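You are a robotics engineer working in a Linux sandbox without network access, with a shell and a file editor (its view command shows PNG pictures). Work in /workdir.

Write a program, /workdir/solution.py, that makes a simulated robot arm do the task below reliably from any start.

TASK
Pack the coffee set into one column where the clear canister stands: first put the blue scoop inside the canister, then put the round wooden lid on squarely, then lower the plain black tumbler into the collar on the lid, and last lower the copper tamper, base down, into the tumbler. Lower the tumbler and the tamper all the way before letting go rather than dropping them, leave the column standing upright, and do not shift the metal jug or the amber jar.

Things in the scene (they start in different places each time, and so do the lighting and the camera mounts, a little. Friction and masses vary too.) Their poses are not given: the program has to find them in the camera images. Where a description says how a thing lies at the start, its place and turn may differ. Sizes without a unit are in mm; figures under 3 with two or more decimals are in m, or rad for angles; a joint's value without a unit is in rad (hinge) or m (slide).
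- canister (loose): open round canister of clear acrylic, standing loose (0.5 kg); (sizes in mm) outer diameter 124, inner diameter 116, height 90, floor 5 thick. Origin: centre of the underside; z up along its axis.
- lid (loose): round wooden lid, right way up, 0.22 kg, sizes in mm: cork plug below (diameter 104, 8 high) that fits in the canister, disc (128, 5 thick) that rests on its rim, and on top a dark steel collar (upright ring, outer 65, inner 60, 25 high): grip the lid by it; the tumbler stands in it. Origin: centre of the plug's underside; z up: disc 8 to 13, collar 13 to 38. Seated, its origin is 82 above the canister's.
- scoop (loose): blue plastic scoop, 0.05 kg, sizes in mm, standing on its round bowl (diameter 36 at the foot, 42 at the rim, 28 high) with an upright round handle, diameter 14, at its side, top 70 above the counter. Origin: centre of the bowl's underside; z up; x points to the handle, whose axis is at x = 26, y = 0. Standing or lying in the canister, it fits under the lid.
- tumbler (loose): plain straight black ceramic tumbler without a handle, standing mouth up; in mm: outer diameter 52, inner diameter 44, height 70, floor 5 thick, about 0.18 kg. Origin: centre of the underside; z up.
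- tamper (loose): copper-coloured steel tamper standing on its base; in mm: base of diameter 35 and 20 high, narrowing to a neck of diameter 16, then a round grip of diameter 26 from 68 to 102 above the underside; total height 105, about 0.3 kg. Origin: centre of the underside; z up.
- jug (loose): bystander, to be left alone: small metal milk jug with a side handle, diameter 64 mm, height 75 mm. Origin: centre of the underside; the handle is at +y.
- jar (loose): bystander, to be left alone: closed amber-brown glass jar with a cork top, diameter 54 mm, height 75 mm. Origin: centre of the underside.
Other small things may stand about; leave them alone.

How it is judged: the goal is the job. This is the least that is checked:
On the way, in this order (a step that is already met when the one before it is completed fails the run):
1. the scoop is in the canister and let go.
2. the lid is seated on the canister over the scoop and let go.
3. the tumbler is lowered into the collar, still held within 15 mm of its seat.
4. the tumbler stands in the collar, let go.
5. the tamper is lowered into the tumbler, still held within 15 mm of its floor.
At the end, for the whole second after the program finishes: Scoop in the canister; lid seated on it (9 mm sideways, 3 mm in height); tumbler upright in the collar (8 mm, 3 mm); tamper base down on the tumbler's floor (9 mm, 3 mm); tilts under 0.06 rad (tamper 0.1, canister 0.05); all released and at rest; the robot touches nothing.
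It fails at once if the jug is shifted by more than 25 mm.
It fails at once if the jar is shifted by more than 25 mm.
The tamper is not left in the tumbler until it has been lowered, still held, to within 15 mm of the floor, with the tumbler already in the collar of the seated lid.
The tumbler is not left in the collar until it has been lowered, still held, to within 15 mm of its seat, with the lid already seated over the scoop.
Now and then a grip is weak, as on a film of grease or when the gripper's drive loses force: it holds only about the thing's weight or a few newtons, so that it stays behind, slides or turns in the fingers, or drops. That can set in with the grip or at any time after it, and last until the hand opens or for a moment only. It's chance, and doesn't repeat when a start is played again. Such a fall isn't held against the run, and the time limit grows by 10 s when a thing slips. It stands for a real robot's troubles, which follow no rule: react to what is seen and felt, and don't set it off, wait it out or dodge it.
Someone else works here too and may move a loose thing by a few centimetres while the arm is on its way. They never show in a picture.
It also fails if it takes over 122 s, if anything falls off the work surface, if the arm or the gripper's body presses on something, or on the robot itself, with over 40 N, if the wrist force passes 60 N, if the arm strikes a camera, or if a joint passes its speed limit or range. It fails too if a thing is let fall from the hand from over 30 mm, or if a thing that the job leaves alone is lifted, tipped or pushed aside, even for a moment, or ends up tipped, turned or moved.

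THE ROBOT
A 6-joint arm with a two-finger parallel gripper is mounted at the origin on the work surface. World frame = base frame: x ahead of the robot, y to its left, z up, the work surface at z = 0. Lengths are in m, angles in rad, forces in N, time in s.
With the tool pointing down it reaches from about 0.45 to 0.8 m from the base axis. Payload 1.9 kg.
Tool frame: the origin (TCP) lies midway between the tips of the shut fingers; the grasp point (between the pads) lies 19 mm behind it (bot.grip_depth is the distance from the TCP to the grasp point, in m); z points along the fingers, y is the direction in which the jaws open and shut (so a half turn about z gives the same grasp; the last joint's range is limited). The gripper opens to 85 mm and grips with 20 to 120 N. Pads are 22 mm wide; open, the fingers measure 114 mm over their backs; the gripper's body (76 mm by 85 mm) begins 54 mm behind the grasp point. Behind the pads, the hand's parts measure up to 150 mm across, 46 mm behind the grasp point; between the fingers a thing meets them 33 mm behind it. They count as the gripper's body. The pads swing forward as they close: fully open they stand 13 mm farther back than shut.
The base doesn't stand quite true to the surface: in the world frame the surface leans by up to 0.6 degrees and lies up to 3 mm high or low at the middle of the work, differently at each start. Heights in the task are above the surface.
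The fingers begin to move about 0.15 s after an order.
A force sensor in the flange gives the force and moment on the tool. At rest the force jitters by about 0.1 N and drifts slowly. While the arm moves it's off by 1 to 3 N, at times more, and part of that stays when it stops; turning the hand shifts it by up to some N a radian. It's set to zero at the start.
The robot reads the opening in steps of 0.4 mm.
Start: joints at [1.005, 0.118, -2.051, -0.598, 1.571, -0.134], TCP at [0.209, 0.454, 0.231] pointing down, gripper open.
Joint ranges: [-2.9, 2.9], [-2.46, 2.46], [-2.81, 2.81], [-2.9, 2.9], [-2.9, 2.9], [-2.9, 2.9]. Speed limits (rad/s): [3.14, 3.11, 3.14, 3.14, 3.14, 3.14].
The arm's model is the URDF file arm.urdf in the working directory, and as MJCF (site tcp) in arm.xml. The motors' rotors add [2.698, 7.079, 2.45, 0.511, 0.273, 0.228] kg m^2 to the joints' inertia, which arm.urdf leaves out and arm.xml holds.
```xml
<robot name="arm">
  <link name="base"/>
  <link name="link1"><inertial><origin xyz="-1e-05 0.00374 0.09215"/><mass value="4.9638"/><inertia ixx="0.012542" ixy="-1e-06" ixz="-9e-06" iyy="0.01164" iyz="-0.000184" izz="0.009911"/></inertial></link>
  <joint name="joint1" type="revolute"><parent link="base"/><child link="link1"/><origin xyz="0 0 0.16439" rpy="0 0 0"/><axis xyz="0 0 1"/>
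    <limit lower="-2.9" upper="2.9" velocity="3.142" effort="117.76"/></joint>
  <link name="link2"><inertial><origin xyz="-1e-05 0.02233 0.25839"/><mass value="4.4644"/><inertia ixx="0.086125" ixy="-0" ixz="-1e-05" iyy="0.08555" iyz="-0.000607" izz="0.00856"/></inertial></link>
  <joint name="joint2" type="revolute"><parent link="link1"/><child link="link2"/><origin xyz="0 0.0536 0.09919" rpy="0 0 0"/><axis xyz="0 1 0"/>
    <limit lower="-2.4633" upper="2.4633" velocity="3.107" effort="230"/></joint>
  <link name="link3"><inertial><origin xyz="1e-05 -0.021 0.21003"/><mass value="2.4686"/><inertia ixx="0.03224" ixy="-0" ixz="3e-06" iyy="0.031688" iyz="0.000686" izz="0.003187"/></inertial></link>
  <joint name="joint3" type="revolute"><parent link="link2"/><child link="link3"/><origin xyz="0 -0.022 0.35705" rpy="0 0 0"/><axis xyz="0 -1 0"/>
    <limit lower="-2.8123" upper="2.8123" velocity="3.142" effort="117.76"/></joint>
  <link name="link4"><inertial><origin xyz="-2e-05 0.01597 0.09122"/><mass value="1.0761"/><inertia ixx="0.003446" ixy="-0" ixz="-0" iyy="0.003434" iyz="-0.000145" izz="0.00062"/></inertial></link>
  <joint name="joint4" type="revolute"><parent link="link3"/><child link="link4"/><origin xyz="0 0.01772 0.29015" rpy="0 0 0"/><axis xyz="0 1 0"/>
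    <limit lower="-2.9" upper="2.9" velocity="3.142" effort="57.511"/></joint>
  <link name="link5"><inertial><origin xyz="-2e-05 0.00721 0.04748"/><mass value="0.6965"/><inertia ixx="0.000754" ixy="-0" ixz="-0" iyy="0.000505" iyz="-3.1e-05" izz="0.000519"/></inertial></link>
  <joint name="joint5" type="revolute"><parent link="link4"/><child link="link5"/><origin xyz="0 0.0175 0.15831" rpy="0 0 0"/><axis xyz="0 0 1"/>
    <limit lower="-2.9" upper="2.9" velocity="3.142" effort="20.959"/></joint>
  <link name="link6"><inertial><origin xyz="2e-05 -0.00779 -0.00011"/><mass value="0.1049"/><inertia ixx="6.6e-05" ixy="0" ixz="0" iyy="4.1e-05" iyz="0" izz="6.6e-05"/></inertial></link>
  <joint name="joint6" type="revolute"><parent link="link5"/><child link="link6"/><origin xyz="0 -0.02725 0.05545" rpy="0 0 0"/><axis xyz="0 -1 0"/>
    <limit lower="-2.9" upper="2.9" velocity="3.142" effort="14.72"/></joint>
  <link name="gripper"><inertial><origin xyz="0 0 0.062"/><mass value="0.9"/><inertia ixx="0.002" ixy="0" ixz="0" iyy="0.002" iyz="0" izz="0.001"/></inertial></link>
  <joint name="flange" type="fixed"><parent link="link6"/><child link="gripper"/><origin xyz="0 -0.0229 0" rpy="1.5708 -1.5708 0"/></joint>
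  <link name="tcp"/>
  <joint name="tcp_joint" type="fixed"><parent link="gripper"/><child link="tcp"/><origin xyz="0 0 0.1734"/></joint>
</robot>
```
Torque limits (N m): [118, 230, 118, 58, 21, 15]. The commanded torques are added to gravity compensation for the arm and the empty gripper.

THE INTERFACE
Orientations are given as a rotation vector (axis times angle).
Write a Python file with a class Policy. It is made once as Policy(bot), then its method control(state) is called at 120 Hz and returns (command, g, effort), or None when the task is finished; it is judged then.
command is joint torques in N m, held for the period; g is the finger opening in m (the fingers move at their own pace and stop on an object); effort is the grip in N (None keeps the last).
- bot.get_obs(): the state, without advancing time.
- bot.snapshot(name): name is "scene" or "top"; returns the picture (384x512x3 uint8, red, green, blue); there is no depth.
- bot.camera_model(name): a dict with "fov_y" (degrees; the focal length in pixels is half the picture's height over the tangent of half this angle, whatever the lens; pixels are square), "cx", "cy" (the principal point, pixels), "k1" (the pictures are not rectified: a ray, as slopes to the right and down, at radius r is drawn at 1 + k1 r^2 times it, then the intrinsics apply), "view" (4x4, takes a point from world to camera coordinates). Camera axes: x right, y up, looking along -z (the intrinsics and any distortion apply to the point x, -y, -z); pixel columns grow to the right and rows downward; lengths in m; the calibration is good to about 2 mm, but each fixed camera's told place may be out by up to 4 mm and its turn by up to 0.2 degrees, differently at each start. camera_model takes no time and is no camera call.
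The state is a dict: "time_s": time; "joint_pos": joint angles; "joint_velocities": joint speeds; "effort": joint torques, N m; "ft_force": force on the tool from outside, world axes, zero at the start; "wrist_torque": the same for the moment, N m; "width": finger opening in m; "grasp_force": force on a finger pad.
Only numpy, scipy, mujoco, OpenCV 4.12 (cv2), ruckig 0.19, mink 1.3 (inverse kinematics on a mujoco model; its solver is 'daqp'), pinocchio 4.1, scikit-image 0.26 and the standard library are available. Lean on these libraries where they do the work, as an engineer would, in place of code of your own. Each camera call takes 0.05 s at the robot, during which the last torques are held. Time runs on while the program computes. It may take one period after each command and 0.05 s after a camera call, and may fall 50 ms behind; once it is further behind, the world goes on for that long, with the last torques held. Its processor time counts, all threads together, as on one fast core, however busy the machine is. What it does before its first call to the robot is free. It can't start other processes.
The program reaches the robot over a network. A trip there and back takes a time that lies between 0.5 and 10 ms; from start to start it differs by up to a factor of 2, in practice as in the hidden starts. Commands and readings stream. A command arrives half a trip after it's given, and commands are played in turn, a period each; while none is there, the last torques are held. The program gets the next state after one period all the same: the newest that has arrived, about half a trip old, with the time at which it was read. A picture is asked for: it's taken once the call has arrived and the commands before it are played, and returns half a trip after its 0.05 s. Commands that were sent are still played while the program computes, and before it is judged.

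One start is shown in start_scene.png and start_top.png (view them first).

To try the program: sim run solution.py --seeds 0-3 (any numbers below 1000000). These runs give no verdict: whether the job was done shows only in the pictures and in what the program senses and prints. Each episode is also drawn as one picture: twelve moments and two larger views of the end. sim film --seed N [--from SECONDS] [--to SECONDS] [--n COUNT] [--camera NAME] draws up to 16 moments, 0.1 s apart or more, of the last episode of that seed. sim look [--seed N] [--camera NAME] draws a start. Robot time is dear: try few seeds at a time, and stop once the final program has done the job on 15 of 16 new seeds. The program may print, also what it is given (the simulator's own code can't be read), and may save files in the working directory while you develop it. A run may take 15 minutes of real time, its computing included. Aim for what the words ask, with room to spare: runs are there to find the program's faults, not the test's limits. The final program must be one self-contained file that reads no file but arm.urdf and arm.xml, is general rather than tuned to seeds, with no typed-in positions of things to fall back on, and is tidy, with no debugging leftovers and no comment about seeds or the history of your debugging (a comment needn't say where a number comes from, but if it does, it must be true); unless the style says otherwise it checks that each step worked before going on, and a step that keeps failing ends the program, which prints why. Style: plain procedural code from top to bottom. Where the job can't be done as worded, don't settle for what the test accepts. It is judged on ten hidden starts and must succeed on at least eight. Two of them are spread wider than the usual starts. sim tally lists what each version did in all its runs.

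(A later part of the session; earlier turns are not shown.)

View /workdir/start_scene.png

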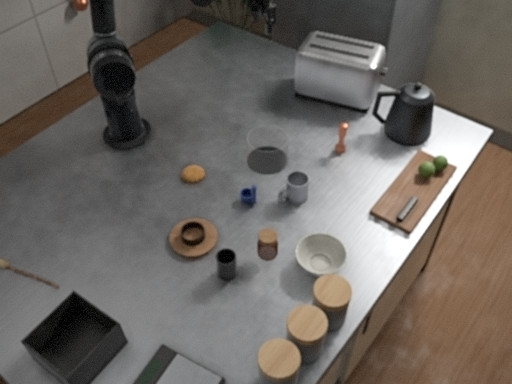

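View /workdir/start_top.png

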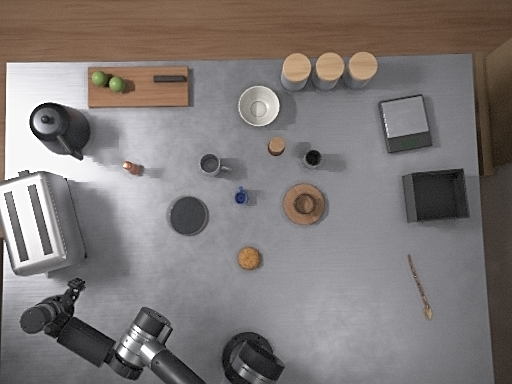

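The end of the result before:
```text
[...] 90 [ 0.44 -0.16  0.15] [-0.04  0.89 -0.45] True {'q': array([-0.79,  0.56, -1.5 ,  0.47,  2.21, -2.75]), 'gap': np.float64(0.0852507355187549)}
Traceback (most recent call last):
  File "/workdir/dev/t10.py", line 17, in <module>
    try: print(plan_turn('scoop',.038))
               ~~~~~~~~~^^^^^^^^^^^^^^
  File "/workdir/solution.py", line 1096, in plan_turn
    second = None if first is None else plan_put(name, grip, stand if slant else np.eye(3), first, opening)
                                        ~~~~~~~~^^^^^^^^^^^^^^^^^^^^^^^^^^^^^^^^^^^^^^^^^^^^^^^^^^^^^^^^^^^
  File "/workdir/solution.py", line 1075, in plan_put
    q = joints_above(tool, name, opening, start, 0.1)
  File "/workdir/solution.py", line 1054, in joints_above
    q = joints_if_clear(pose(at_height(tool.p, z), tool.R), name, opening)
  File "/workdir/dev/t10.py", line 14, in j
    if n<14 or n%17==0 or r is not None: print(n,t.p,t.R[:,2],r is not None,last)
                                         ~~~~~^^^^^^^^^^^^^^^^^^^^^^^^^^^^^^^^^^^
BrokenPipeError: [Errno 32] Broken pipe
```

```bash
cd /workdir; PYTHONPATH=dev python - <<'E'
from ed import *
rep("for z in (0.15, 0.2, 0.25, 0.3):","for z in (0.2, 0.25, 0.3, 0.15):")
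rep("start, 0.1)","start, 0.09)")
rep('''        elif not follow_slide(name):
''','''        elif not follow_slide(name):
            yield from rise(0.006, speed=0.04)
''')
rep("    inside = job.rim - 0.004","    inside = job.rim - 0.0035")
rep('''    rig.force = HOLDING_FORCE
''','''    rig.force = HOLDING_FORCE
    rig.held.p = rig.held.p + [0, 0, MM]  # the tighter grip swings the pads a little forward
''')
rep('''    return apart(at.p, seat.p) < 0.009 and abs''','''    play = 0.0065 if name == "lid" else 0.009
    return apart(at.p, seat.p) < play and abs''')
E
python dev/t11.py; cat solution.py | sed -n 1,640p
```

```bash
cd /workdir; sed -n '640,$p' solution.py
```

```text
('scoop', 'fail') 4
('scoop', 'lay-lay-up0.6') 1
('scoop', 'lay-up0.5') 1
('scoop', 'lay-up0.6') 1
('scoop', 'lay-up0.8') 7
('scoop', 'up0.5') 3
('scoop', 'up0.6') 16
('scoop', 'up0.8') 7
('tamper', 'fail') 2
('tamper', 'lay-up0.8') 8
('tamper', 'up0.5') 8
('tamper', 'up0.6') 9
('tamper', 'up0.8') 13
('tumbler', 'fail') 3
('tumbler', 'lay-lay-up0.6') 1
('tumbler', 'lay-up0.6') 2
('tumbler', 'lay-up0.8') 13
('tumbler', 'up0.5') 3
('tumbler', 'up0.6') 8
('tumbler', 'up0.8') 10
[0.03 0.05 0.44]
"""Pack the coffee set into one column: scoop, lid, tumbler, tamper.

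Things are found by fitting their known outlines to the two camera pictures.
Functions that take robot time are generators that yield one command per period.
"""
from collections import deque
from types import SimpleNamespace

import cv2
import mink
import mujoco
import numpy as np
import ruckig
from scipy.interpolate import CubicSpline
from scipy.optimize import least_squares
from scipy.spatial.distance import cdist
from scipy.spatial.transform import Rotation

cv2.setNumThreads(1)

MM = 1e-3
DT = 1 / 120
UP = np.array([0.0, 0.0, 1.0])
CAMERAS = ("top", "scene")
WORK_MIDDLE = np.array([0.55, 0.0])

rig = SimpleNamespace()


class Trouble(Exception):
    """A step did not work; the message says why."""


# ---------------------------------------------------------------- shapes

def rot(vector):
    return Rotation.from_rotvec(vector).as_matrix()


def unit(vector):
    return vector / (np.linalg.norm(vector) + 1e-12)


def wrapped(angle):
    return (angle + np.pi) % (2 * np.pi) - np.pi


def pose(p, R):
    return SimpleNamespace(p=np.array(p, float), R=R)


def turned(profile, x=0):
    """Convex pieces (point sets) of a round body, from (radius, height) pairs in mm."""
    a = np.linspace(0, 2 * np.pi, 32, endpoint=False)
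    rings = [np.c_[x + r * np.cos(a), r * np.sin(a), np.full(32, z)] * MM for r, z in profile]
    return [np.vstack(pair) for pair in zip(rings, rings[1:])]


def cylinder(radius, bottom, top, x=0):
    return turned([(radius, bottom), (radius, top)], x)


def circle(radius, z):
    return cylinder(radius, z - 0.3, z)


BODY = {
    "lid": cylinder(52, 0, 8) + cylinder(64, 8, 13) + cylinder(32.5, 13, 38),
    "scoop": turned([(18, 0), (21, 28)]) + cylinder(7, 10, 70, x=26),
    "canister": cylinder(62, 0, 90),
    "jar": cylinder(27, 0, 62) + cylinder(25, 62, 75),
    "tamper": turned([(17.5, 0), (17.5, 20), (8, 36), (8, 52), (13, 68), (13, 102), (8, 105)]),
    "tumbler": cylinder(26, 0, 70),
    "jug": cylinder(32, 0, 75),
}
HEIGHT = {name: np.vstack(pieces)[:, 2].max() for name, pieces in BODY.items()}
RADIUS = {name: np.vstack(pieces)[:, 0].max() for name, pieces in BODY.items()}

# Upright cylinders (radius, height) the robot keeps out of. The jug's handle may point anywhere.
KEEP_OUT = {name: [(RADIUS[name], HEIGHT[name])] for name in BODY}
KEEP_OUT["lid"] = [(0.064, 0.013), (0.0325, 0.038)]
KEEP_OUT["jug"].append((0.058, 0.064))
CLUTTER_HEIGHT = 0.065

# Ways to lie on the side: (pitch, roll about the own axis).
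LYING = {"scoop": [(1.55, 1.05), (1.55, -1.05)], "lid": [], "tumbler": [(np.pi / 2, 0)], "tamper": [(1.625, 0)]}

# Outlines that show in the pictures: (shape, how its inside differs from its outside, weight).
MARKS = {
    "lid": [(cylinder(64, 8, 13), "warm", 0.8), (cylinder(32.5, 13, 38), "dark", 0.2)],
    "scoop": [(BODY["scoop"], "blue", 0.65), (BODY["scoop"], "dark", 0.35)],
    "canister": [(circle(60, 0), "dark", 0.6), (circle(58, 5), "dark", 0.15), (circle(57, 90), "dark", 0.25)],
    "jar": [(BODY["jar"], "warm", 0.5), (BODY["jar"], "edge", 0.5)],
    "tamper": [(BODY["tamper"], "warm", 0.85), (BODY["tamper"], "edge", 0.15)],
    "tumbler": [(circle(23.5, 70), "dark", 0.6), (BODY["tumbler"], "edge", 0.4)],
    "jug": [(circle(28, 75), "edge", 0.5), (BODY["jug"], "edge", 0.5)],
}

# Per thing to pack: where the TCP takes it (own frame), its width there, the spare opening on approach,
# what it goes on, the heights on that of its seat and of the rim to pass, and how far from the seat's
# height a touch still counts as seated.
JOBS = {name: SimpleNamespace(at=np.array(at), width=width, spare=spare, on=on, seat=seat, rim=rim, slack=slack)
        for name, at, width, spare, on, seat, rim, slack in [
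            ("scoop", (0.026, 0, 0.046), 0.014, 0.030, "canister", 0.005, 0.090, 0.010),
            ("lid", (0, 0, 0.013), 0.065, 0.020, "canister", 0.082, 0.090, 0.003),
            ("tumbler", (0, 0, 0.037), 0.052, 0.018, "lid", 0.013, 0.038, 0.005),
            ("tamper", (0, 0, 0.074), 0.026, 0.020, "tumbler", 0.005, 0.070, 0.005)]}


def pad_setback(opening):
    """How far the fingertips stand behind the TCP."""
    return 0.013 * (opening / 0.085) ** 2.4


def hand_pieces(opening):
    """Convex pieces of the gripper in the tool frame."""
    half, back = opening / 2 / MM, pad_setback(opening) / MM
    bulge = 63 + 12 * opening / 0.085
    levels = [(-back, half, half + 9, 11), (-back - 18, half, half + 14, 12), (-back - 37, half, half + 16, 14),
              (-52, half / 2, (half + 16 + bulge) / 2, 19), (-65, 5, bulge, 19), (-95, 5, 55, 19)]
    pieces = cylinder(43, -120, -73) + cylinder(40, -250, -120)
    for side in (-1, 1):
        slices = [np.array([(x, side * y, z) for x in (-thick, 0, thick) for y in (inner, outer)]) * MM
                  for z, inner, outer, thick in levels]
        pieces += [np.vstack(pair) for pair in zip(slices, slices[1:])]
    return pieces


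def placed(pieces, at):
    return [piece @ at.R.T + at.p for piece in pieces]


def body_points(name, at):
    return np.vstack(placed(BODY[name], at))


def middle(name, at):
    return at.p + at.R[:, 2] * HEIGHT[name] / 2


def is_lying(at):
    return at.R[2, 2] < 0.5


def apart(a, b):
    """Horizontal distance."""
    return np.linalg.norm((a - b)[..., :2], axis=-1)


def at_height(p, z):
    return np.r_[p[:2], z]


# ---------------------------------------------------------------- arm

MODEL = mujoco.MjModel.from_xml_path("arm.xml")
MODEL.opt.gravity[:] = 0
DATA = mujoco.MjData(MODEL)
IK = mink.Configuration(MODEL)
IK_TASK = mink.FrameTask("tcp", "site", position_cost=1.0, orientation_cost=0.3, lm_damping=0.1)
JOINT_LIMIT = MODEL.jnt_range[:, 1] - 0.08
TORQUE_LIMIT = 0.8 * np.array([118, 230, 118, 58, 21, 15])
FRICTION = np.array([4.0, 6.0, 3.5, 2.0, 0.6, 0.5])
BANDWIDTH = 25.0
JOINT_SPEED = 1.9
FLANGE_TO_TCP = 0.1734
CLOSING_FORCE = 20.0  # low, because the closing pads press the thing down
HOLDING_FORCE = 55.0


def tool_pose(q=None):
    DATA.qpos[:] = rig.state["joint_pos"] if q is None else q
    mujoco.mj_kinematics(MODEL, DATA)
    return pose(DATA.site_xpos[0], DATA.site_xmat[0].reshape(3, 3).copy())


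def solve_joints(p, R, q):
    IK.update(q)
    IK_TASK.set_target(mink.SE3.from_rotation_and_translation(mink.SO3.from_matrix(R), p))
    for _ in range(30):
        if np.abs(IK_TASK.compute_error(IK)).max() < 2e-5:
            return np.r_[IK.q[:5], wrapped(IK.q[5])]
        IK.integrate_inplace(mink.solve_ik(IK, [IK_TASK], 1.0, "daqp", 1e-9, limits=[]), 1.0)
    raise Trouble(f"the pose at {p.round(3)} is out of reach")


def servo(speed=np.zeros(6), accel=np.zeros(6)):
    """The command that tracks rig.goal: computed torque, friction feed-forward and an integrator."""
    state = rig.state
    DATA.qpos[:], DATA.qvel[:] = state["joint_pos"], speed
    mujoco.mj_forward(MODEL, DATA)
    error = rig.goal - state["joint_pos"]
    rig.integral = np.clip(rig.integral + 4 * BANDWIDTH ** 2 * error * DT, -8, 8)
    wanted = accel + BANDWIDTH ** 2 * error + 1.6 * BANDWIDTH * (speed - state["joint_velocities"]) + rig.integral
    torque = np.zeros(6)
    mujoco.mj_mulM(MODEL, DATA, torque, wanted)
    torque += DATA.qfrc_bias + FRICTION * np.tanh(speed / 0.005)
    return np.clip(torque, -TORQUE_LIMIT, TORQUE_LIMIT), rig.opening, rig.force


def wait(seconds):
    for _ in range(max(1, round(seconds / DT))):
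        yield servo()


def wrench(samples):
    """Force and moment at the wrist, averaged over the latest readings."""
    return np.mean(list(rig.wrenches)[-samples:], axis=0)


def follow(knots, duration, ramp, stop=None, brake=6.0):
    """Run along a joint path; returns True if stop() ended the move early."""
    knots = np.array(knots)
    if (np.abs(knots) > JOINT_LIMIT).any():
        raise Trouble("the move would leave a joint's range")
    if np.abs(knots - rig.goal).max() < 2e-4:
        return False
    path = CubicSpline(np.linspace(0, 1, len(knots)), knots)
    duration = max(duration, np.abs(np.diff(knots, axis=0)).max() * (len(knots) - 1) / JOINT_SPEED)
    request, timing = ruckig.InputParameter(1), ruckig.Trajectory(1)
    request.target_position = [1.0]
    request.max_velocity = [1 / duration]
    request.max_acceleration = [1.5 / duration / ramp]
    request.max_jerk = [4.5 / duration / ramp ** 2]
    ruckig.Ruckig(1).calculate(request, timing)
    yield from wait(2 * DT)
    start, t = rig.state["time_s"], 0.0
    while t < timing.duration:
        t = min(rig.state["time_s"] - start, timing.duration)
        (s,), (ds,), (dds,) = timing.at_time(t)
        if stop and stop():
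            speed = path(s, 1) * ds
            steps = int(np.abs(speed).max() / brake / DT)
            for left in range(steps, 0, -1):
                s = min(1.0, s + ds * left / steps * DT)
                rig.goal = path(s)
                yield servo(path(s, 1) * ds * left / steps, -speed / steps / DT)
            rig.goal = np.array(rig.state["joint_pos"])
            return True
        rig.goal = path(s)
        yield servo(path(s, 1) * ds, path(s, 2) * ds ** 2 + path(s, 1) * dds)
    return False


def plan(points, R):
    """Joint knots that take the TCP through the points while the hand turns evenly to R,
    the long way round if the last joint's range demands it."""
    start = tool_pose(rig.goal)
    turn = Rotation.from_matrix(R @ start.R.T).as_rotvec()
    knots = [rig.goal]
    for i, p in enumerate(points, 1):
        knots.append(solve_joints(p, rot(turn * i / len(points)) @ start.R, knots[-1]))
    knots = np.array(knots)
    last = np.unwrap(knots[:, 5])
    knots[:, 5] = last + np.linspace(0, knots[-1, 5] - last[-1], len(knots))
    return knots


def move(p, R=None, speed=0.2, ramp=0.3, stop=None):
    """Straight move of the TCP."""
    start = tool_pose(rig.goal)
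    knots = plan(np.linspace(start.p, p, 7)[1:], start.R if R is None else R)
    return (yield from follow(knots, np.linalg.norm(p - start.p) / speed, ramp, stop))


def rise(distance, speed=0.2, stop=None):
    return (yield from move(tool_pose(rig.goal).p + UP * max(distance, 0), speed=speed, stop=stop))


def arc(start, end, bulge=0.0):
    """Points of a way round the base axis, which stays within reach."""
    ends = [(np.hypot(x, y), np.arctan2(y, x), z) for x, y, z in (start, end)]
    radius, angle, z = np.linspace(*ends, 15).T
    radius += bulge * np.sin(np.linspace(0, np.pi, 15))
    return np.c_[radius * np.cos(angle), radius * np.sin(angle), z]


def travel(points, R, speed, stop=None):
    length = np.linalg.norm(np.diff(points, axis=0), axis=1).sum()
    return (yield from follow(plan(points[1:], R), length / speed, 0.45, stop, brake=1.5))


def move_joints(q, speed=1.0, stop=None):
    return (yield from follow([rig.goal, q], np.abs(q - rig.goal).max() / speed, 0.5, stop, brake=2.5))


def feel_down(distance, speed, force=5.0):
    """Lower the hand by up to the distance; returns True if something resisted."""
    if distance < MM:
        return False
    yield from wait(0.08)
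    zero = wrench(8)

    def resisted():
        push = (wrench(2) - zero)[:3]
        return push[2] > force or np.linalg.norm(push) > 3 * force or dropped()

    goal = tool_pose(rig.goal).p - distance * surface_frame()[:, 2]
    return (yield from move(goal, speed=speed, ramp=0.2, stop=resisted))


def set_fingers(opening):
    """Order an opening and wait until the fingers have stopped."""
    rig.opening, rig.force = opening, CLOSING_FORCE
    yield from wait(0.25)
    widths = deque([np.inf], maxlen=10)
    for _ in range(150):
        widths.append(rig.state["width"])
        if max(widths) - min(widths) < 0.6 * MM:
            break
        yield servo()


def dropped():
    return rig.held is not None and rig.state["width"] < JOBS[rig.held.name].width - 0.008


def slipping():
    return dropped() or rig.state["grasp_force"] < 0.3 * HOLDING_FORCE


def held_pose():
    tool = tool_pose()
    return pose(tool.p + tool.R @ rig.held.p, tool.R @ rig.held.R)


def pointing_down(yaw):
    """Tool orientation square to the surface, the jaws closing along the given heading."""
    return surface_frame() @ rot(UP * (yaw + np.pi / 2)) @ np.diag([1.0, -1.0, -1.0])


def easiest_yaw(yaw, p, then=0.0):
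    """The yaw or its half turn, whichever at p moves the last joint less and leaves it room for
    a further turn; and how far that joint moves."""
    now = tool_pose(rig.goal)
    yaws = yaw + np.array([0, np.pi])
    swung = np.arctan2(p[1], p[0]) - np.arctan2(now.p[1], now.p[0])
    last = wrapped(rig.goal[5] + swung - yaws + np.arctan2(now.R[1, 1], now.R[0, 1]))
    effort = np.abs(last - rig.goal[5]) + 10 * (np.maximum(np.abs(last), np.abs(last - then)) > 2.6)
    return yaws[effort.argmin()], effort.min()


# ---------------------------------------------------------------- cameras

CALIBRATION_SPREAD = np.r_[np.tile([2.5 * MM] * 3 + [0.002] * 3, 2), 2 * MM, 0.0045, 0.0045]


def make_camera(name, fix):
    """The told camera with its place and turn corrected by the calibration."""
    told = rig.told[name]
    shift, turn = fix[6 * CAMERAS.index(name):][:6].reshape(2, 3)
    view = np.diag([1.0, -1.0, -1.0]) @ np.asarray(told["view"])[:3]
    return SimpleNamespace(R=rot(turn) @ view[:, :3], eye=shift - view[:, :3].T @ view[:, 3], k1=told["k1"],
                           focal=192 / np.tan(np.radians(told["fov_y"]) / 2), centre=np.array([told["cx"], told["cy"]]))


def project(camera, points):
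    local = (points - camera.eye) @ camera.R.T
    slope = local[..., :2] / local[..., 2:]
    return camera.focal * slope * (1 + camera.k1 * (slope ** 2).sum(-1, keepdims=True)) + camera.centre


def unproject(camera, pixel, height, fix):
    """The point seen at a pixel that lies at the given height above the surface."""
    slope = drawn = (pixel - camera.centre) / camera.focal
    for _ in range(4):
        slope = drawn / (1 + camera.k1 * slope @ slope)
    ray = camera.R.T @ np.r_[slope, 1]
    drop = surface_z(camera.eye, fix) + height - camera.eye[2]
    return camera.eye + ray * drop / (ray[2] - fix[13:] @ ray[:2])


def surface_z(p, fix=None):
    fix = rig.fix if fix is None else fix
    return fix[12] + (p[..., :2] - WORK_MIDDLE) @ fix[13:]


def surface_frame():
    return rot([rig.fix[14], -rig.fix[13], 0])


def on_surface(p, height=0.0):
    return np.r_[p[:2], surface_z(p) + height]


def calibrate():
    """Fit the cameras' errors and the surface's lean to things seen twice, or seen and felt."""
    def residuals(scaled):
        fix = scaled * CALIBRATION_SPREAD
        top, scene = (make_camera(name, fix) for name in CAMERAS)
        errors = [(unproject(top, a, h, fix) - unproject(scene, b, h, fix))[:2] / (1.3 * MM) for a, b, h in rig.pairs]
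        errors += [(unproject(scene, pixel, h, fix) - p) @ axes / (0.5 * MM) for pixel, h, p, axes in rig.anchors]
        errors = np.concatenate(errors)
        return np.r_[scaled, errors / (1 + (errors / 2.5) ** 2) ** 0.25]

    rig.fix = least_squares(residuals, rig.fix / CALIBRATION_SPREAD, ftol=1e-4).x * CALIBRATION_SPREAD
    rig.cameras = {name: make_camera(name, rig.fix) for name in CAMERAS}


def deblur_kernel(sigma):
    f = np.fft.fftfreq(64)
    blur = np.exp(-2 * (np.pi * sigma) ** 2 * (f[:, None] ** 2 + f ** 2))
    kernel = np.fft.fftshift(np.fft.ifft2(blur / (blur ** 2 + 0.01)).real)[23:42, 23:42]
    return (kernel / kernel.sum()).astype(np.float32)


COLOUR_BLUR = 2.0
DEBLUR = deblur_kernel(COLOUR_BLUR)


def contrasts(picture):
    """Darkness, warmth and blueness against the counter. The cameras blur colour, so it is sharpened."""
    luma = picture @ np.float32([0.299, 0.587, 0.114])
    soft = cv2.GaussianBlur(luma, (0, 0), COLOUR_BLUR)
    dark = cv2.GaussianBlur(luma, (0, 0), 0.6) / -16
    maps = {"dark": dark, "edge": dark}
    for name, mix in (("warm", [1, 0, -1]), ("blue", [-0.5, -0.5, 1])):
        colour = picture @ np.float32(mix)
        tint = np.median((colour / (soft + 1))[100:280:4, 130:380:4])
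        maps[name] = np.maximum(cv2.filter2D(colour - tint * soft, -1, DEBLUR) / 10, -0.4)
    return maps


def paint(mask, camera, pieces, value=0):
    for piece in pieces:
        corners = np.round(project(camera, piece) * 16).astype(np.int32)
        cv2.fillConvexPoly(mask, cv2.convexHull(corners), value, shift=4)


def robot_pieces():
    pieces = placed(hand_pieces(rig.state["width"]), tool_pose())
    ball = 0.06 * np.vstack([unit(np.array(d) - 1.0) for d in np.ndindex(3, 3, 3)])
    return pieces + [np.vstack([a + ball, b + ball]) for a, b in zip(DATA.xpos[:6], DATA.xpos[1:7])]


def look():
    """Take fresh pictures with both cameras and mark what the robot hides in them."""
    yield from wait(0.05)
    for name in CAMERAS:
        picture = np.mean([rig.bot.snapshot(name) for _ in range(2)], axis=0, dtype=np.float32)
        rig.views[name] = contrasts(picture)
        rig.views[name]["clear"] = np.ones(picture.shape[:2], np.float32)
        paint(rig.views[name]["clear"], rig.cameras[name], robot_pieces())
        yield servo()


# ---------------------------------------------------------------- finding things

def outline(camera, pieces):
    """Evenly spaced pixels on the outline of the pieces, with outward normals."""
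    zoom = 6
    drawn = [project(camera, piece) for piece in pieces]
    corner = np.vstack(drawn).min(0) - 1
    mask = np.zeros(((np.vstack(drawn).max(0) + 1 - corner) * zoom).astype(int)[::-1], np.uint8)
    for points in drawn:
        cv2.fillConvexPoly(mask, cv2.convexHull(np.round((points - corner) * zoom * 16).astype(np.int32)), 1, shift=4)
    line = max(cv2.findContours(mask, cv2.RETR_EXTERNAL, cv2.CHAIN_APPROX_NONE)[0], key=len)[:, 0]
    run = np.cumsum(np.linalg.norm(np.diff(line, axis=0, prepend=line[-1:]), axis=1))
    picks = np.searchsorted(run, np.linspace(0, run[-1], 64, endpoint=False))
    near = line[(picks[:, None] + np.arange(-4, 5)) % len(line)]
    along = near[:, 5:].sum(1) - near[:, :4].sum(1)
    normals = np.c_[-along[:, 1], along[:, 0]] / (np.linalg.norm(along, axis=1, keepdims=True) + 1e-9)
    return near[:, 2:7].mean(1) / zoom + corner, normals


def sample(image, pixels):
    return cv2.remap(image, pixels.astype(np.float32), None, cv2.INTER_LINEAR, borderMode=cv2.BORDER_REPLICATE)


def clear_masks(name, at, cameras):
    """Per camera, the pixels where neither the robot nor another thing hides this one."""
    masks = {}
    for view in cameras:
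        camera = rig.cameras[view]
        mask = np.ones_like(rig.views[view]["clear"])
        if name == "tamper" and "tumbler" in rig.packed and apart(at.p, rig.things["tumbler"].p) < 0.015:
            paint(mask, camera, placed(BODY["tumbler"], rig.things["tumbler"]))
            paint(mask, camera, placed(circle(26, 70), rig.things["tumbler"]), 1)
        depth = np.linalg.norm(middle(name, at) - camera.eye)
        for other, there in rig.things.items():
            if other not in (name, "canister") and np.linalg.norm(middle(other, there) - camera.eye) < depth:
                paint(mask, camera, placed(BODY[other], there))
        masks[view] = cv2.erode(mask * rig.views[view]["clear"], np.ones((3, 3), np.uint8))
    return masks


def scores(name, at, shifts, masks, step):
    """For each shift of the pose, how well its visible outline matches (up to 1), and how much shows."""
    total, shown = np.zeros(len(shifts)), np.zeros(len(shifts))
    for view, mask in masks.items():
        camera, centre = rig.cameras[view], middle(name, at)
        moved = (project(camera, centre + shifts) - project(camera, centre))[:, None].astype(np.float32)
        for pieces, kind, weight in MARKS[name]:
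            if is_lying(at) and np.ptp(pieces[0][:, 2]) < MM:
                continue  # the mouth of a lying thing may be turned away
            pixels, normals = (a.astype(np.float32) for a in outline(camera, placed(pieces, at)))
            image = rig.views[view][kind]
            jump = sample(image, pixels - step * normals + moved) - sample(image, pixels + step * normals + moved)
            jump = np.abs(jump) if kind == "edge" else jump
            visible = sample(mask, pixels + moved if step > 1 else pixels[None])
            total += weight * (visible * jump / (1 + np.abs(jump))).mean(1)
            shown += weight * visible.mean(1)
    return total / np.maximum(shown, 0.3), shown


def grid(reach, pitch, axes=None):
    """Shifts over a square along two axes, by default those of the surface."""
    ticks = np.arange(-round(reach / pitch), round(reach / pitch) + 1) * pitch
    axes = surface_frame()[:, :2] if axes is None else axes
    return np.stack(np.meshgrid(ticks, ticks), -1).reshape(-1, 2) @ axes.T


def fit(name, at, reach, masks, axes=None):
    """The best match within reach of a pose, with its score and how much of it shows."""
    best = pose(at.p, at.R)
    for shifts, step in ((grid(reach, max(2 * MM, reach / 15), axes), 1.5), (grid(2.4 * MM, 0.3 * MM, axes), 1.0)):
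        score, shown = scores(name, best, shifts, masks, step)
        i = score.argmax()
        best.p, best.score, best.shown = best.p + shifts[i], score[i], shown[i]
    return best


def score_of(found):
    return found.score


def spun(name, at, angle):
    centre = middle(name, at)
    return pose(centre + rot(UP * angle) @ (at.p - centre), rot(UP * angle) @ at.R)


def facing(at):
    """How squarely the thing's top faces the scene camera; negative if its base does."""
    return at.R[:, 2] @ unit(rig.cameras["scene"].eye - at.p)


def end_shade(at):
    """Brightness of the tumbler's visible end over that of its wall: the mouth shows black, the base grey."""
    centre, patch = middle("tumbler", at), grid(0.01, 0.005, at.R[:, :2])
    end, wall = (sample(rig.views["scene"]["dark"], project(rig.cameras["scene"], p + patch)[None]).mean()
                 for p in (centre + np.sign(facing(at)) * 0.035 * at.R[:, 2], centre))
    return end / min(wall, -0.1)


def refit(name, at, reach):
    """Fit in both cameras, and over turns about the vertical if those change the thing's look."""
    masks = clear_masks(name, at, CAMERAS)
    best = fit(name, at, reach, masks)
    if name == "scoop" or is_lying(at):
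        rough = sorted((fit(name, spun(name, best, a), 0.012, masks) for a in np.arange(16) * np.pi / 8), key=score_of)
        fine = [fit(name, spun(name, f, a), 0.004, masks) for f in rough[-3:] for a in (-0.16, -0.08, 0, 0.08, 0.16)]
        best = max(fine, key=score_of)
    if name == "tumbler" and is_lying(at) and (end_shade(best) < 0.55) != (facing(best) > 0):
        best = fit(name, spun(name, best, np.pi), 0.002, masks)
    return best


def resting(name, R, centre):
    """The pose, turned by R, in which the thing rests on the surface with its middle over a point."""
    at = pose(on_surface(centre) - R[:, 2] * HEIGHT[name] / 2, R)
    points = body_points(name, at)
    return pose(at.p - UP * (points[:, 2] - surface_z(points)).min(), R)


def candidates(name, turns, count, allowed):
    """The poses on the surface that look most like the thing from above, on the allowed pixels."""
    found = []
    for x, y in np.ndindex(4, 7):
        tile = on_surface(WORK_MIDDLE + 0.15 * np.array([x - 1.5, y - 3]), 0.02)
        shifts = grid(0.075, 0.005)
        shifts = shifts[sample(allowed, project(rig.cameras["top"], tile + shifts)[None])[0] > 0.5]
        for R in turns if len(shifts) else []:
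            at = resting(name, R, tile)
            score = scores(name, at, shifts, {"top": rig.views["top"]["clear"]}, 2.0)[0]
            found += [(score[i], pose(at.p + shifts[i], R)) for i in np.argsort(score)[-12:]]
    best = []
    for _, at in sorted(found, key=lambda entry: -entry[0]):
        if len(best) < count and all(apart(middle(name, at), middle(name, other)) > 0.025 for other in best):
            best.append(at)
    return best


def vacant_pixels(name):
    """Pixels of the top picture that no other known thing covers."""
    mask = np.ones_like(rig.views["top"]["clear"])
    for other, there in rig.things.items():
        if other != name:
            paint(mask, rig.cameras["top"], placed(BODY[other], there))
    return cv2.erode(mask, np.ones((7, 7), np.uint8))


def fit_apart(name, at):
    """Fit the thing in each camera by itself, so that the cameras' errors do not matter."""
    above = fit(name, at, 0.008, clear_masks(name, at, ["top"]))
    aside = fit(name, above, 0.018, clear_masks(name, at, ["scene"]))
    return above, aside


def likeness(name, above, aside):
    """Ranks a candidate. The tumbler is told from the jug, which has a like outline, by its black mouth."""
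    mouth = project(rig.cameras["top"], above.p + UP * HEIGHT[name] + grid(0.01, 0.005))
    darkness = sample(rig.views["top"]["dark"], mouth[None]).mean()
    return above.score + aside.score + (0.07 * darkness if name == "tumbler" else 0)


def find_clutter():
    """Points on undescribed things: whatever else is coloured, or brighter than the counter around it."""
    view = rig.views["top"]
    luma = np.clip(-16 * view["dark"], 0, 255).astype(np.uint8)
    odd = (np.abs(view["blue"]) > 0.3) | (luma > 1.2 * cv2.medianBlur(luma, 61))
    odd = cv2.morphologyEx((odd * vacant_pixels(None)).astype(np.uint8), cv2.MORPH_OPEN, np.ones((5, 5), np.uint8))
    points = on_surface(WORK_MIDDLE, CLUTTER_HEIGHT / 2) + grid(0.5, 0.007)
    points = points[np.abs(points[:, 0] - WORK_MIDDLE[0]) < 0.32]
    return points[sample(odd, project(rig.cameras["top"], points)[None])[0] > 0, :2]


def first_survey():
    """Find every thing, and make the two cameras agree on them."""
    yield from look()
    for name in BODY:
        places = candidates(name, [np.eye(3)], 5, vacant_pixels(name))
        fits = [fit_apart(name, at) for at in places]
        above, aside = max(fits, key=lambda pair: likeness(name, *pair))
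        note("cand", name, np.sort([likeness(name, *f) for f in fits])[::-1])
        if above.score + aside.score < 0.6:
            raise Trouble(f"the {name} is not in the pictures")
        rig.things[name] = above
        if name in ("lid", "canister", "tamper", "tumbler"):
            rig.pairs.append((project(rig.cameras["top"], middle(name, above)),
                              project(rig.cameras["scene"], middle(name, aside)), HEIGHT[name] / 2))
        yield servo()
    calibrate()
    for name, at in rig.things.items():
        rig.things[name] = refit(name, pose(on_surface(at.p), surface_frame()), 0.012)
    rig.clutter, rig.first_view = find_clutter(), rig.views["top"]
    note("survey", rig.fix * 1e3, {n: (t.p * 1e3, t.score) for n, t in rig.things.items()})


def column_marker():
    """The thing by which the column's place is best seen."""
```

```text
    """The thing by which the column's place is best seen."""
    return "lid" if "lid" in rig.packed else "canister"


def loose_things():
    return [name for name in rig.things if name not in ["canister"] + rig.packed]


def follow_moves(names):
    """Compare things with the latest pictures and follow those that were moved; returns True if any was."""
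    moved = False
    for name in names:
        at = rig.things[name]
        masks = clear_masks(name, at, CAMERAS)
        near, far = fit(name, at, 0.002, masks), fit(name, at, 0.06, masks)
        note("check", name, "near", (near.p - at.p) * 1e3, near.score, near.shown, "far", (far.p - at.p) * 1e3, far.score, far.shown)
        if near.shown < 0.3 or apart(far.p, at.p) < 0.007:
            continue
        far = refit(name, far, 0.004)
        if far.score > max(0.42, near.score + 0.12) and far.shown > 0.3:
            print(f"The {name} has been moved.")
            for other in set(["canister"] + rig.packed) if name == column_marker() else []:
                rig.things[other] = pose(rig.things[other].p + far.p - at.p, rig.things[other].R)
            rig.things[name], moved = far, True
    return moved


def match(name, at):
    """How well the latest pictures show the thing at a pose."""
    seen = fit(name, at, 0.004, clear_masks(name, at, CAMERAS))
    note("match", name, (seen.p - at.p) * 1e3, seen.score, seen.shown)
    return seen.score


def seat_pose(name):
    base = rig.things[JOBS[name].on]
    return pose(base.p + base.R[:, 2] * JOBS[name].seat, base.R)


def is_seated(name):
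    at, seat = rig.things[name], seat_pose(name)
    if name == "scoop":
        return apart(at.p, seat.p) < 0.055
    play = 0.0065 if name == "lid" else 0.009
    return apart(at.p, seat.p) < play and abs(at.p[2] - seat.p[2]) < 0.004 and not is_lying(at)


def find_again(name):
    """Search for a lost thing, with the arm at home: on the column, or standing or lying beside it."""
    former = rig.things.pop(name, None)
    view, seat, job = rig.views["top"], seat_pose(name), JOBS[name]
    change = sum(np.abs(view[kind] - rig.first_view[kind]) for kind in ("dark", "warm", "blue"))
    changed = cv2.dilate((cv2.blur(change, (3, 3)) > 1).astype(np.float32), np.ones((5, 5), np.uint8))
    allowed = changed * vacant_pixels("canister" if name == "scoop" else name)
    upright = [surface_frame()]
    lying = [rot(UP * yaw) @ rot([0, pitch, 0]) @ rot(UP * roll)
             for pitch, roll in LYING[name] for yaw in np.arange(12) * np.pi / 6]
    guesses = candidates(name, upright, 3, allowed) + [rig.first_poses[name]] + ([former] if former else [])
    for at in candidates(name, lying, 3, allowed):
        guesses += [resting(name, R, middle(name, at)) for R in lying[::12]]
    options = []
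    for at in guesses:
        options.append(refit(name, at, 0.012))
        yield servo()
    if name != "scoop":
        options.append(refit(name, seat, 0.004))
        options[-1].score += 0.03
        ledges = [rig.things[job.on].p[2] + job.rim] + ([rig.things["lid"].p[2] + 0.013] if name != "lid" else [])
        for height in ledges:
            options.append(refit(name, pose(at_height(seat.p, height), seat.R), 0.06))
    note("options", *["\n      %s z %s %.2f %.2f" % (o.p * 1e3, o.R[:, 2], o.score, o.shown) for o in options])
    best = max(options, key=score_of)
    if best.score < 0.42:
        raise Trouble(f"the {name} is nowhere to be seen")
    if name == "tumbler" and not is_lying(best) and apart(best.p, seat.p) > 0.08 and end_shade(best) > 1.15:
        raise Trouble("the tumbler stands upside down")
    rig.things[name] = best


def note(*words):
    pass


# ---------------------------------------------------------------- keeping clear

def gap_to_things(points, name):
    """Distance from each point to the nearest described thing other than the named one."""
    gaps = []
    for other, there in rig.things.items():
        local = (points - there.p) @ there.R
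        for radius, height in KEEP_OUT[other] if other != name else []:
            gaps.append(np.maximum(np.hypot(local[:, 0], local[:, 1]) - radius,
                                   np.abs(local[:, 2] - height / 2) - height / 2))
    return np.min(gaps, axis=0)


def gap_to_clutter(points):
    """Distance from each point to the nearest undescribed thing."""
    gaps = points[:, 2] - surface_z(points) - CLUTTER_HEIGHT
    low = gaps < 0.06
    gaps[low] = np.maximum(gaps[low], cdist(points[low, :2], rig.clutter).min(1, initial=1.0) - 0.004)
    return gaps


def robot_gap(q, name, opening):
    """The least distance from hand and forearm to anything but the named thing; the fingers may touch the surface."""
    local = np.vstack(hand_pieces(opening))
    tool = tool_pose(q)
    arm = np.vstack([np.linspace(a, b, 5) for a, b in zip(DATA.xpos[3:6], DATA.xpos[4:7])])
    points = np.vstack([local @ tool.R.T + tool.p, arm])
    thickness = np.r_[np.zeros(len(local)), np.full(len(arm), 0.06)]
    above = np.where(np.r_[local[:, 2] > -0.045, np.zeros(len(arm), bool)], 1, points[:, 2] - surface_z(points))
    return (np.min([gap_to_things(points, name), gap_to_clutter(points) + 0.008, above], axis=0) - thickness).min()


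def safe_height():
    """A height that clears every thing, with room for a held thing to have slid down in the fingers."""
    return max(body_points(name, at)[:, 2].max() for name, at in rig.things.items()) + 0.03


def free_spots(near, radius):
    """Places within easy reach that have so much room around them, the nearest first."""
    spots = on_surface(near, 0.01) + grid(0.4, 0.025)
    reach = np.hypot(spots[:, 0], spots[:, 1])
    spots = spots[(reach > 0.44) & (reach < 0.72) & (np.abs(spots[:, 1]) < 0.38) | (apart(spots, near) < MM)]
    room = np.minimum(gap_to_things(spots, None), gap_to_clutter(spots))
    spots = spots[room > min(radius, room.max() - 0.01)]
    return spots[np.argsort(apart(spots, near))]


def carrying_way(name, end):
    """The way to a point that passes least over other things, in case the held thing falls."""
    def cost(bulge):
        points = arc(tool_pose(rig.goal).p, end, bulge)
        reach = np.hypot(points[:, 0], points[:, 1])
        total = 0.02 * abs(bulge) + 100 * (reach.min() < min(0.43, reach[0], reach[-1]) - MM or
                                           reach.max() > max(0.72, reach[0], reach[-1]) + MM)
        for other in loose_things():
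            overlap = RADIUS[name] + RADIUS[other] + 0.04 - apart(points, rig.things[other].p)
            total += (1 if other in JOBS else 3) * np.maximum(overlap, 0).mean()
        return total + np.maximum(RADIUS[name] + 0.02 - gap_to_clutter(points * [1, 1, 0]), 0).mean()

    span = min(0.15, 0.4 * apart(tool_pose(rig.goal).p, end))
    return arc(tool_pose(rig.goal).p, end, min(np.linspace(-span, span, 13), key=cost))


def go_home():
    """Take the arm out of the pictures and look."""
    yield from rise(safe_height() + 0.01 - tool_pose(rig.goal).p[2])
    yield from move_joints(rig.home)
    yield from look()
    follow_moves([column_marker()])


# ---------------------------------------------------------------- picking

def grip_point(name):
    at = rig.things[name]
    return at.p + at.R @ JOBS[name].at


def choose_grip(name, opening):
    """The jaws' heading with most room, and a quarter turn after it if there is room to sweep through that."""
    p, yaws = grip_point(name), np.arange(12) * np.pi / 12
    hands = [np.vstack(placed(hand_pieces(opening), pose(p, pointing_down(yaw)))) for yaw in yaws]
    described = [gap_to_things(hand, name).min() for hand in hands]
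    others = [gap_to_clutter(hand[apart(hand, rig.things[name].p) > RADIUS[name]]).min() for hand in hands]
    room = np.minimum(described, np.clip(others, 0.004, 0.02))
    swept = np.min([np.roll(room, -k) for k in range(7)], axis=0)
    turn = np.pi / 2 if name != "scoop" and swept.max() > 0.007 else 0.0
    headings, effort = np.transpose([easiest_yaw(yaw, p, turn) for yaw in yaws])
    note("room", name, room * 1e3, turn)
    return headings[np.argmax((swept if turn else room) - 0.001 * effort)], turn


def reach_for(name, opening):
    """Bring the open fingers around the standing thing, looking again on the way down."""
    rig.opening = opening
    for _ in range(4):
        yaw, turn = choose_grip(name, opening)
        p = grip_point(name)
        yield from rise(safe_height() - tool_pose(rig.goal).p[2])
        yield from travel(arc(tool_pose(rig.goal).p, at_height(p, safe_height())), pointing_down(yaw), 0.45)
        yield from look()
        if follow_moves(loose_things() + [column_marker()]):
            continue
        if match(name, rig.things[name]) < 0.25:
            raise Trouble(f"the {name} is not where it was")
        over = rig.things[name].p[2] + HEIGHT[name] + 0.012
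        yield from move(at_height(p, over), speed=0.15)
        yield from look()
        if follow_moves([name]):
            continue
        if (yield from feel_down(over - p[2], 0.05)):
            raise Trouble(f"the fingers met something on the way down to the {name}")
        return yaw, turn
    raise Trouble(f"the {name} keeps moving")


def take_hold(name, at):
    """Close the fingers on the thing that is at the given pose."""
    opening = rig.opening
    yield from set_fingers(0.0)
    note("grip", name, rig.state["width"], rig.state["grasp_force"])
    if abs(rig.state["width"] - JOBS[name].width) > 0.005:
        yield from set_fingers(opening)
        raise Trouble(f"the fingers did not close on the {name}")
    tool = tool_pose()
    rig.held = SimpleNamespace(name=name, p=(at.p - tool.p) @ tool.R, R=tool.R.T @ at.R, centred=False)
    del rig.things[name]


def calibrate_on_lid():
    """The gripped lid's place is known from the arm, which shows how far out the cameras are."""
    yield from look()
    at, tool = held_pose(), tool_pose()
    seen = fit("lid", at, 0.012, clear_masks("lid", at, ["scene"]))
    note("gripped", (seen.p - at.p) * 1e3, seen.score, seen.shown)
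    if seen.score < 0.4 or seen.shown < 0.25:
        return
    centre, before = middle("lid", at), rig.cameras["top"]
    known = tool.R[:, :2] if rig.held.centred else tool.R[:, 1:2]
    rig.anchors = [(project(rig.cameras["scene"], middle("lid", seen)), centre[2] - surface_z(centre), centre, known)]
    heights = {name: there.p[2] - surface_z(there.p) for name, there in rig.things.items()}
    floor = surface_z(centre)
    calibrate()
    for name, there in rig.things.items():
        p = unproject(rig.cameras["top"], project(before, there.p), heights[name], rig.fix)
        rig.things[name] = pose(p, there.R)
    rig.held.p = rig.held.p + (surface_z(centre) - floor) * UP @ tool.R
    note("anchored", rig.fix * 1e3)


def lift_off():
    """Lift a little, tighten the grip and make sure that it holds."""
    yield from rise(0.006, speed=0.04)
    rig.force = HOLDING_FORCE
    rig.held.p = rig.held.p + [0, 0, MM]  # the tighter grip swings the pads a little forward
    yield from wait(0.1)
    if slipping():
        raise Trouble(f"the grip on the {rig.held.name} is weak")


def pick(name):
    """Flat jaws centre a round thing one way only, so it is first squeezed crosswise if there is room."""
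    opening = JOBS[name].width + JOBS[name].spare
    yaw, turn = yield from reach_for(name, opening)
    if turn:
        yield from set_fingers(0.0)
        yield from set_fingers(opening)
        yield from move(grip_point(name), pointing_down(yaw + turn))
    rig.things[name].p += at_height(tool_pose().p - grip_point(name), 0)
    yield from take_hold(name, rig.things[name])
    rig.held.centred = bool(turn)
    if name == "lid":
        yield from calibrate_on_lid()
    yield from lift_off()


# ---------------------------------------------------------------- placing

def height_of_held():
    points = body_points(rig.held.name, held_pose())
    return (points[:, 2] - surface_z(points)).min()


def let_go():
    name = rig.held.name
    rig.things[name], rig.held = held_pose(), None
    yield from set_fingers(JOBS[name].width + JOBS[name].spare * 0.8)


def over_seat(name, height):
    """Tool pose that holds the thing at a height over its base, the jaws in line with the scene camera."""
    base = rig.things[JOBS[name].on]
    toward = rig.cameras["scene"].eye - base.p
    R = pointing_down(easiest_yaw(np.arctan2(toward[1], toward[0]), base.p)[0])
    centre = rig.held.p + rig.held.R @ [0.018 if name == "scoop" else 0, 0, 0]
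    return base.p + surface_frame()[:, 2] * height - R @ centre, R


def follow_slide(name):
    """Look whether the thing has slid in the fingers; returns True if so. It can only slide between the pads."""
    at, tool = held_pose(), tool_pose()
    masks = clear_masks(name, at, ["scene"])
    near = fit(name, at, 0.002, masks, tool.R[:, [0, 2]])
    far = fit(name, pose(at.p + 0.012 * tool.R[:, 2], at.R), 0.016, masks, tool.R[:, [0, 2]])
    slide = (far.p - at.p) @ tool.R
    note("held", name, slide * 1e3, far.score, far.shown, near.score)
    if far.shown < 0.42 or far.score < 0.5:
        return False
    if far.score < near.score + 0.06:
        slide *= [not rig.held.centred, 0, 0]
    rig.held.p = rig.held.p + slide
    rig.held.centred = True
    return np.linalg.norm(slide) > 0.007


def carry_over(name):
    """Bring the held thing over its seat, wherever that is by then."""
    hover = JOBS[name].rim + 0.03
    p, R = over_seat(name, hover)
    z = max(p[2], safe_height() + tool_pose().p[2] - held_pose().p[2])

    def give_up():
        return dropped() or slipping() and apart(held_pose().p, p) > 0.1

    if ((yield from rise(z - tool_pose(rig.goal).p[2], 0.18, give_up)) or
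            (yield from travel(carrying_way(name, at_height(p, z)), R, 0.25, give_up))):
        raise Trouble(f"the {name} is slipping")
    for _ in range(4):
        yield from look()
        if dropped():
            raise Trouble(f"the {name} fell out of the fingers")
        slid, moved = follow_slide(name), follow_moves([column_marker()])
        yield from move(at_height(over_seat(name, hover)[0], z), R, speed=0.1, stop=dropped)
        if not (slid or moved):
            return
    raise Trouble(f"the {name} and its seat do not stay put")


def off_the_rim():
    """Ease off the rim; returns the direction away from the point of contact, found from the wrist's moment."""
    yield from move(tool_pose(rig.goal).p - UP * 0.4 * MM, speed=0.005)
    yield from wait(0.2)
    pressed = wrench(15)
    yield from rise(0.003, speed=0.01)
    yield from wait(0.2)
    (fx, fy, fz), (mx, my, _) = (pressed - wrench(15)).reshape(2, 3)
    tool = tool_pose()
    dx, dy, dz = held_pose().p - (tool.p - FLANGE_TO_TCP * tool.R[:, 2])
    contact = np.array([dz * fx - my - dx * fz, dz * fy + mx - dy * fz, 0])
    note("rim", pressed - wrench(15), contact / fz * 1e3)
    return -unit(contact)


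def lower_into_seat(name):
    """Lower the held thing until it rests; returns True if it was felt to rest on its seat."""
    job, base = JOBS[name], rig.things[JOBS[name].on]

    def height():
        return (held_pose().p - base.p) @ surface_frame()[:, 2]

    inside = job.rim - 0.0035
    for _ in range(5):
        for stage, speed in ((job.rim + 0.005, 0.06), (job.rim - 0.005, 0.025), (job.seat + 0.006, 0.06),
                             (job.seat - 0.009, 0.02)):
            felt = yield from feel_down(height() - stage, speed)
            if felt:
                break
        note("contact", name, felt, (height() - job.seat) * 1e3)
        if dropped():
            raise Trouble(f"the {name} fell out of the fingers")
        if height() < inside:
            rig.lowered = True
            return felt and abs(height() - job.seat) < job.slack
        inside = max(inside, min(height() - 0.005, job.rim))
        away = yield from off_the_rim()
        yield from look()
        if follow_moves([column_marker()]):
            yield from carry_over(name)
            base = rig.things[job.on]
        elif not follow_slide(name):
            yield from rise(0.006, speed=0.04)
            yield from move(tool_pose(rig.goal).p + 0.004 * away, speed=0.02)
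    raise Trouble(f"the {name} keeps landing on the rim")


def place(name):
    yield from carry_over(name)
    felt = yield from lower_into_seat(name)
    yield from let_go()
    yield from rise(safe_height() - tool_pose(rig.goal).p[2])
    yield from look()
    if not felt or match(name, rig.things[name]) < 0.3:
        raise Trouble(f"the {name} may not be seated")


# ---------------------------------------------------------------- putting things right

def lower_to_surface():
    """Lower the held thing until it rests on the surface, and let go."""
    for stage, speed in ((0.035, 0.15), (0.008, 0.06), (-0.012, 0.03)):
        if (yield from feel_down(height_of_held() - stage, speed)):
            break
    yield from let_go()


def put_down():
    """Put the held thing on the nearest free spot."""
    name, at = rig.held.name, held_pose()
    if height_of_held() > 0.03 and not dropped():
        spot = free_spots(at.p, RADIUS[name] + 0.015)[0]
        if apart(spot, at.p) > MM:
            yield from rise(safe_height() - at.p[2], stop=dropped)
            here = tool_pose(rig.goal)
            yield from travel(arc(here.p, here.p + at_height(spot - at.p, 0)), here.R, 0.25, dropped)
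    yield from (let_go() if dropped() else lower_to_surface())


def joints_if_clear(tool, name, opening):
    """Joints for a tool pose, or None if it is out of reach or the robot would touch something there."""
    heading = np.arctan2(tool.p[1], tool.p[0])
    seed = np.r_[heading, rig.home[1:]]
    twist = tool_pose(seed).R.T @ tool.R
    seed[5] += np.arctan2(twist[1, 0] - twist[0, 1], twist[0, 0] + twist[1, 1])
    try:
        q = solve_joints(tool.p, tool.R, seed)
    except Trouble:
        return None
    natural = (np.abs(q) < JOINT_LIMIT - 0.03).all() and -2.55 < q[2] < -0.35 and 0.4 < q[4] < 2.75
    return q if natural and robot_gap(q, name, opening) > 0.005 else None


def joints_above(tool, name, opening, start, margin):
    """Joints low over a tool pose from which the joint move to start keeps the TCP clear by the margin."""
    for z in (0.2, 0.25, 0.3, 0.15):
        q = joints_if_clear(pose(at_height(tool.p, z), tool.R), name, opening)
        if q is not None and all(robot_gap(between, name, opening) > 0.01 and
                                 gap_to_things(tool_pose(between).p[None], name)[0] > margin and
                                 tool_pose(between).p[2] > 0.14 for between in np.linspace(start, q, 9)[1:-1]):
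            return q
    return None


def plan_put(name, grip, R, start, opening):
    """Joints over a free spot where the thing, held at grip, can be put down turned by R and about the vertical."""
    at = rig.things[name]
    del rig.things[name]
    spots = free_spots(at.p * [0.85, 0.85, 1], 0.07)[::4][:25]
    rig.things[name] = at
    behind = R @ (at.R[:, 2] - grip.R[:, 2])
    for spot in spots:
        for aside in (-0.7, 0.7, -1.15, 1.15, 0.0):
            turn = rot(UP * (np.arctan2(spot[1], spot[0]) + aside - np.arctan2(behind[1], behind[0]))) @ R
            goal = resting(name, turn @ at.R, spot)
            tool = pose(goal.p + turn @ (grip.p - at.p), turn @ grip.R)
            if joints_if_clear(tool, name, opening) is not None:
                q = joints_above(tool, name, opening, start, 0.09)
                if q is not None:
                    return q
    return None


def plan_turn(name, opening):
    """A slanted grip from which the lying thing can be stood up; failing that, or if its top cannot
    be told from its base, an upright one from which it can be laid down again pointing outward."""
    at = rig.things[name]
    axis = unit(at_height(at.R[:, 2], 0))
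    centre = at.p + at.R @ (JOBS[name].at + UP * 0.013)
    stand = rot(unit(np.cross(axis, UP)) * np.arccos(at.R[2, 2]))
    ends_unclear = name == "tumbler" and abs(facing(at)) < 0.35
    for slant in (0.0,) if ends_unclear else (0.8, 0.6, 0.45, 0.0):
        for side in (1, -1):
            z, y = -np.cos(slant) * UP - np.sin(slant) * axis, side * np.cross(UP, axis)
            grip = pose(centre + 0.015 * z, np.c_[np.cross(y, z), y, z])
            if joints_if_clear(grip, name, opening) is None:
                continue
            first = joints_above(grip, name, opening, rig.home, 0.02)
            second = None if first is None else plan_put(name, grip, stand if slant else np.eye(3), first, opening)
            if second is not None:
                note("turn", slant, side, first, second)
                return grip, first, second
    raise Trouble(f"the {name} lies where the hand cannot stand it up")


def turn_up(name):
    opening = rig.opening = JOBS[name].width + 0.024
    grip, first, second = plan_turn(name, opening)
    yield from move_joints(first, 1.2)
    yield from look()
    if follow_moves([name]):
        raise Trouble(f"the {name} has rolled")
    yield from move(grip.p + UP * 0.05, speed=0.15)
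    if (yield from feel_down(0.05, 0.04)):
        yield from rise(pad_setback(opening) - pad_setback(JOBS[name].width) + 1.5 * MM, speed=0.02)
    yield from take_hold(name, rig.things[name])
    yield from lift_off()
    if ((yield from move(tool_pose(first).p, speed=0.18, stop=slipping)) or
            (yield from move_joints(second, 1.2, slipping))):
        raise Trouble(f"the {name} is slipping")
    yield from lower_to_surface()


def relocate(name):
    """After a step that went wrong: empty the hand and find out where the thing is."""
    stayed_low = rig.held is not None and height_of_held() < 0.03 and not is_lying(held_pose())
    if rig.held is not None:
        yield from put_down()
    if stayed_low and tool_pose().R[2, 2] < -0.99:
        at = pose(on_surface(rig.things[name].p), rig.things[name].R)
        yield from rise(safe_height() - tool_pose(rig.goal).p[2])
        yield from look()
        rig.things[name] = refit(name, at, 0.008)
        note("quick", (rig.things[name].p - at.p) * 1e3, rig.things[name].score)
        if rig.things[name].score > 0.5:
            return
    yield from go_home()
    yield from find_again(name)
    follow_moves([other for other in loose_things() if other != name])


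# ---------------------------------------------------------------- the job

def pack(name):
    """Get one thing into its seat. A tumbler or tamper that fell into it is lifted out and lowered properly."""
    rig.lowered = name in ("scoop", "lid")
    for _ in range(6):
        try:
            if not is_lying(rig.things[name]):
                yield from pick(name)
                yield from place(name)
                return
            yield from turn_up(name)
        except Trouble as trouble:
            print(f"Trying again: {trouble}.")
        yield from relocate(name)
        if is_seated(name):
            if rig.lowered:
                return
        else:
            rig.lowered = name in ("scoop", "lid")
    raise Trouble(f"the {name} could not be packed in six tries")


def do_job():
    try:
        yield from first_survey()
        rig.first_poses = {name: pose(at.p, at.R) for name, at in rig.things.items()}
        for name in JOBS:
            yield from pack(name)
            rig.packed.append(name)
        yield from go_home()
        for name in ("lid", "tumbler", "tamper"):
            if match(name, rig.things[name]) < 0.3:
                raise Trouble(f"the {name} is not seen in its seat at the end")
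        print("The coffee set is packed.")
    except Trouble as trouble:
        print(f"Stopped: {trouble}.")
    yield from wait(0.2)


class Policy:
    def __init__(self, bot):
        rig.bot = bot
        rig.told = {name: bot.camera_model(name) for name in CAMERAS}
        rig.fix = np.zeros(len(CALIBRATION_SPREAD))
        rig.cameras = {name: make_camera(name, rig.fix) for name in CAMERAS}
        rig.views, rig.things, rig.pairs, rig.anchors, rig.packed = {}, {}, [], [], []
        rig.goal = rig.home = np.array(bot.get_obs()["joint_pos"])
        rig.integral, rig.wrenches = np.zeros(6), deque(maxlen=30)
        rig.opening, rig.force, rig.held = 0.085, CLOSING_FORCE, None
        self.commands = do_job()

    def control(self, state):
        rig.state = state
        rig.wrenches.append(np.r_[state["ft_force"], state["wrist_torque"]])
        return next(self.commands, None)
```

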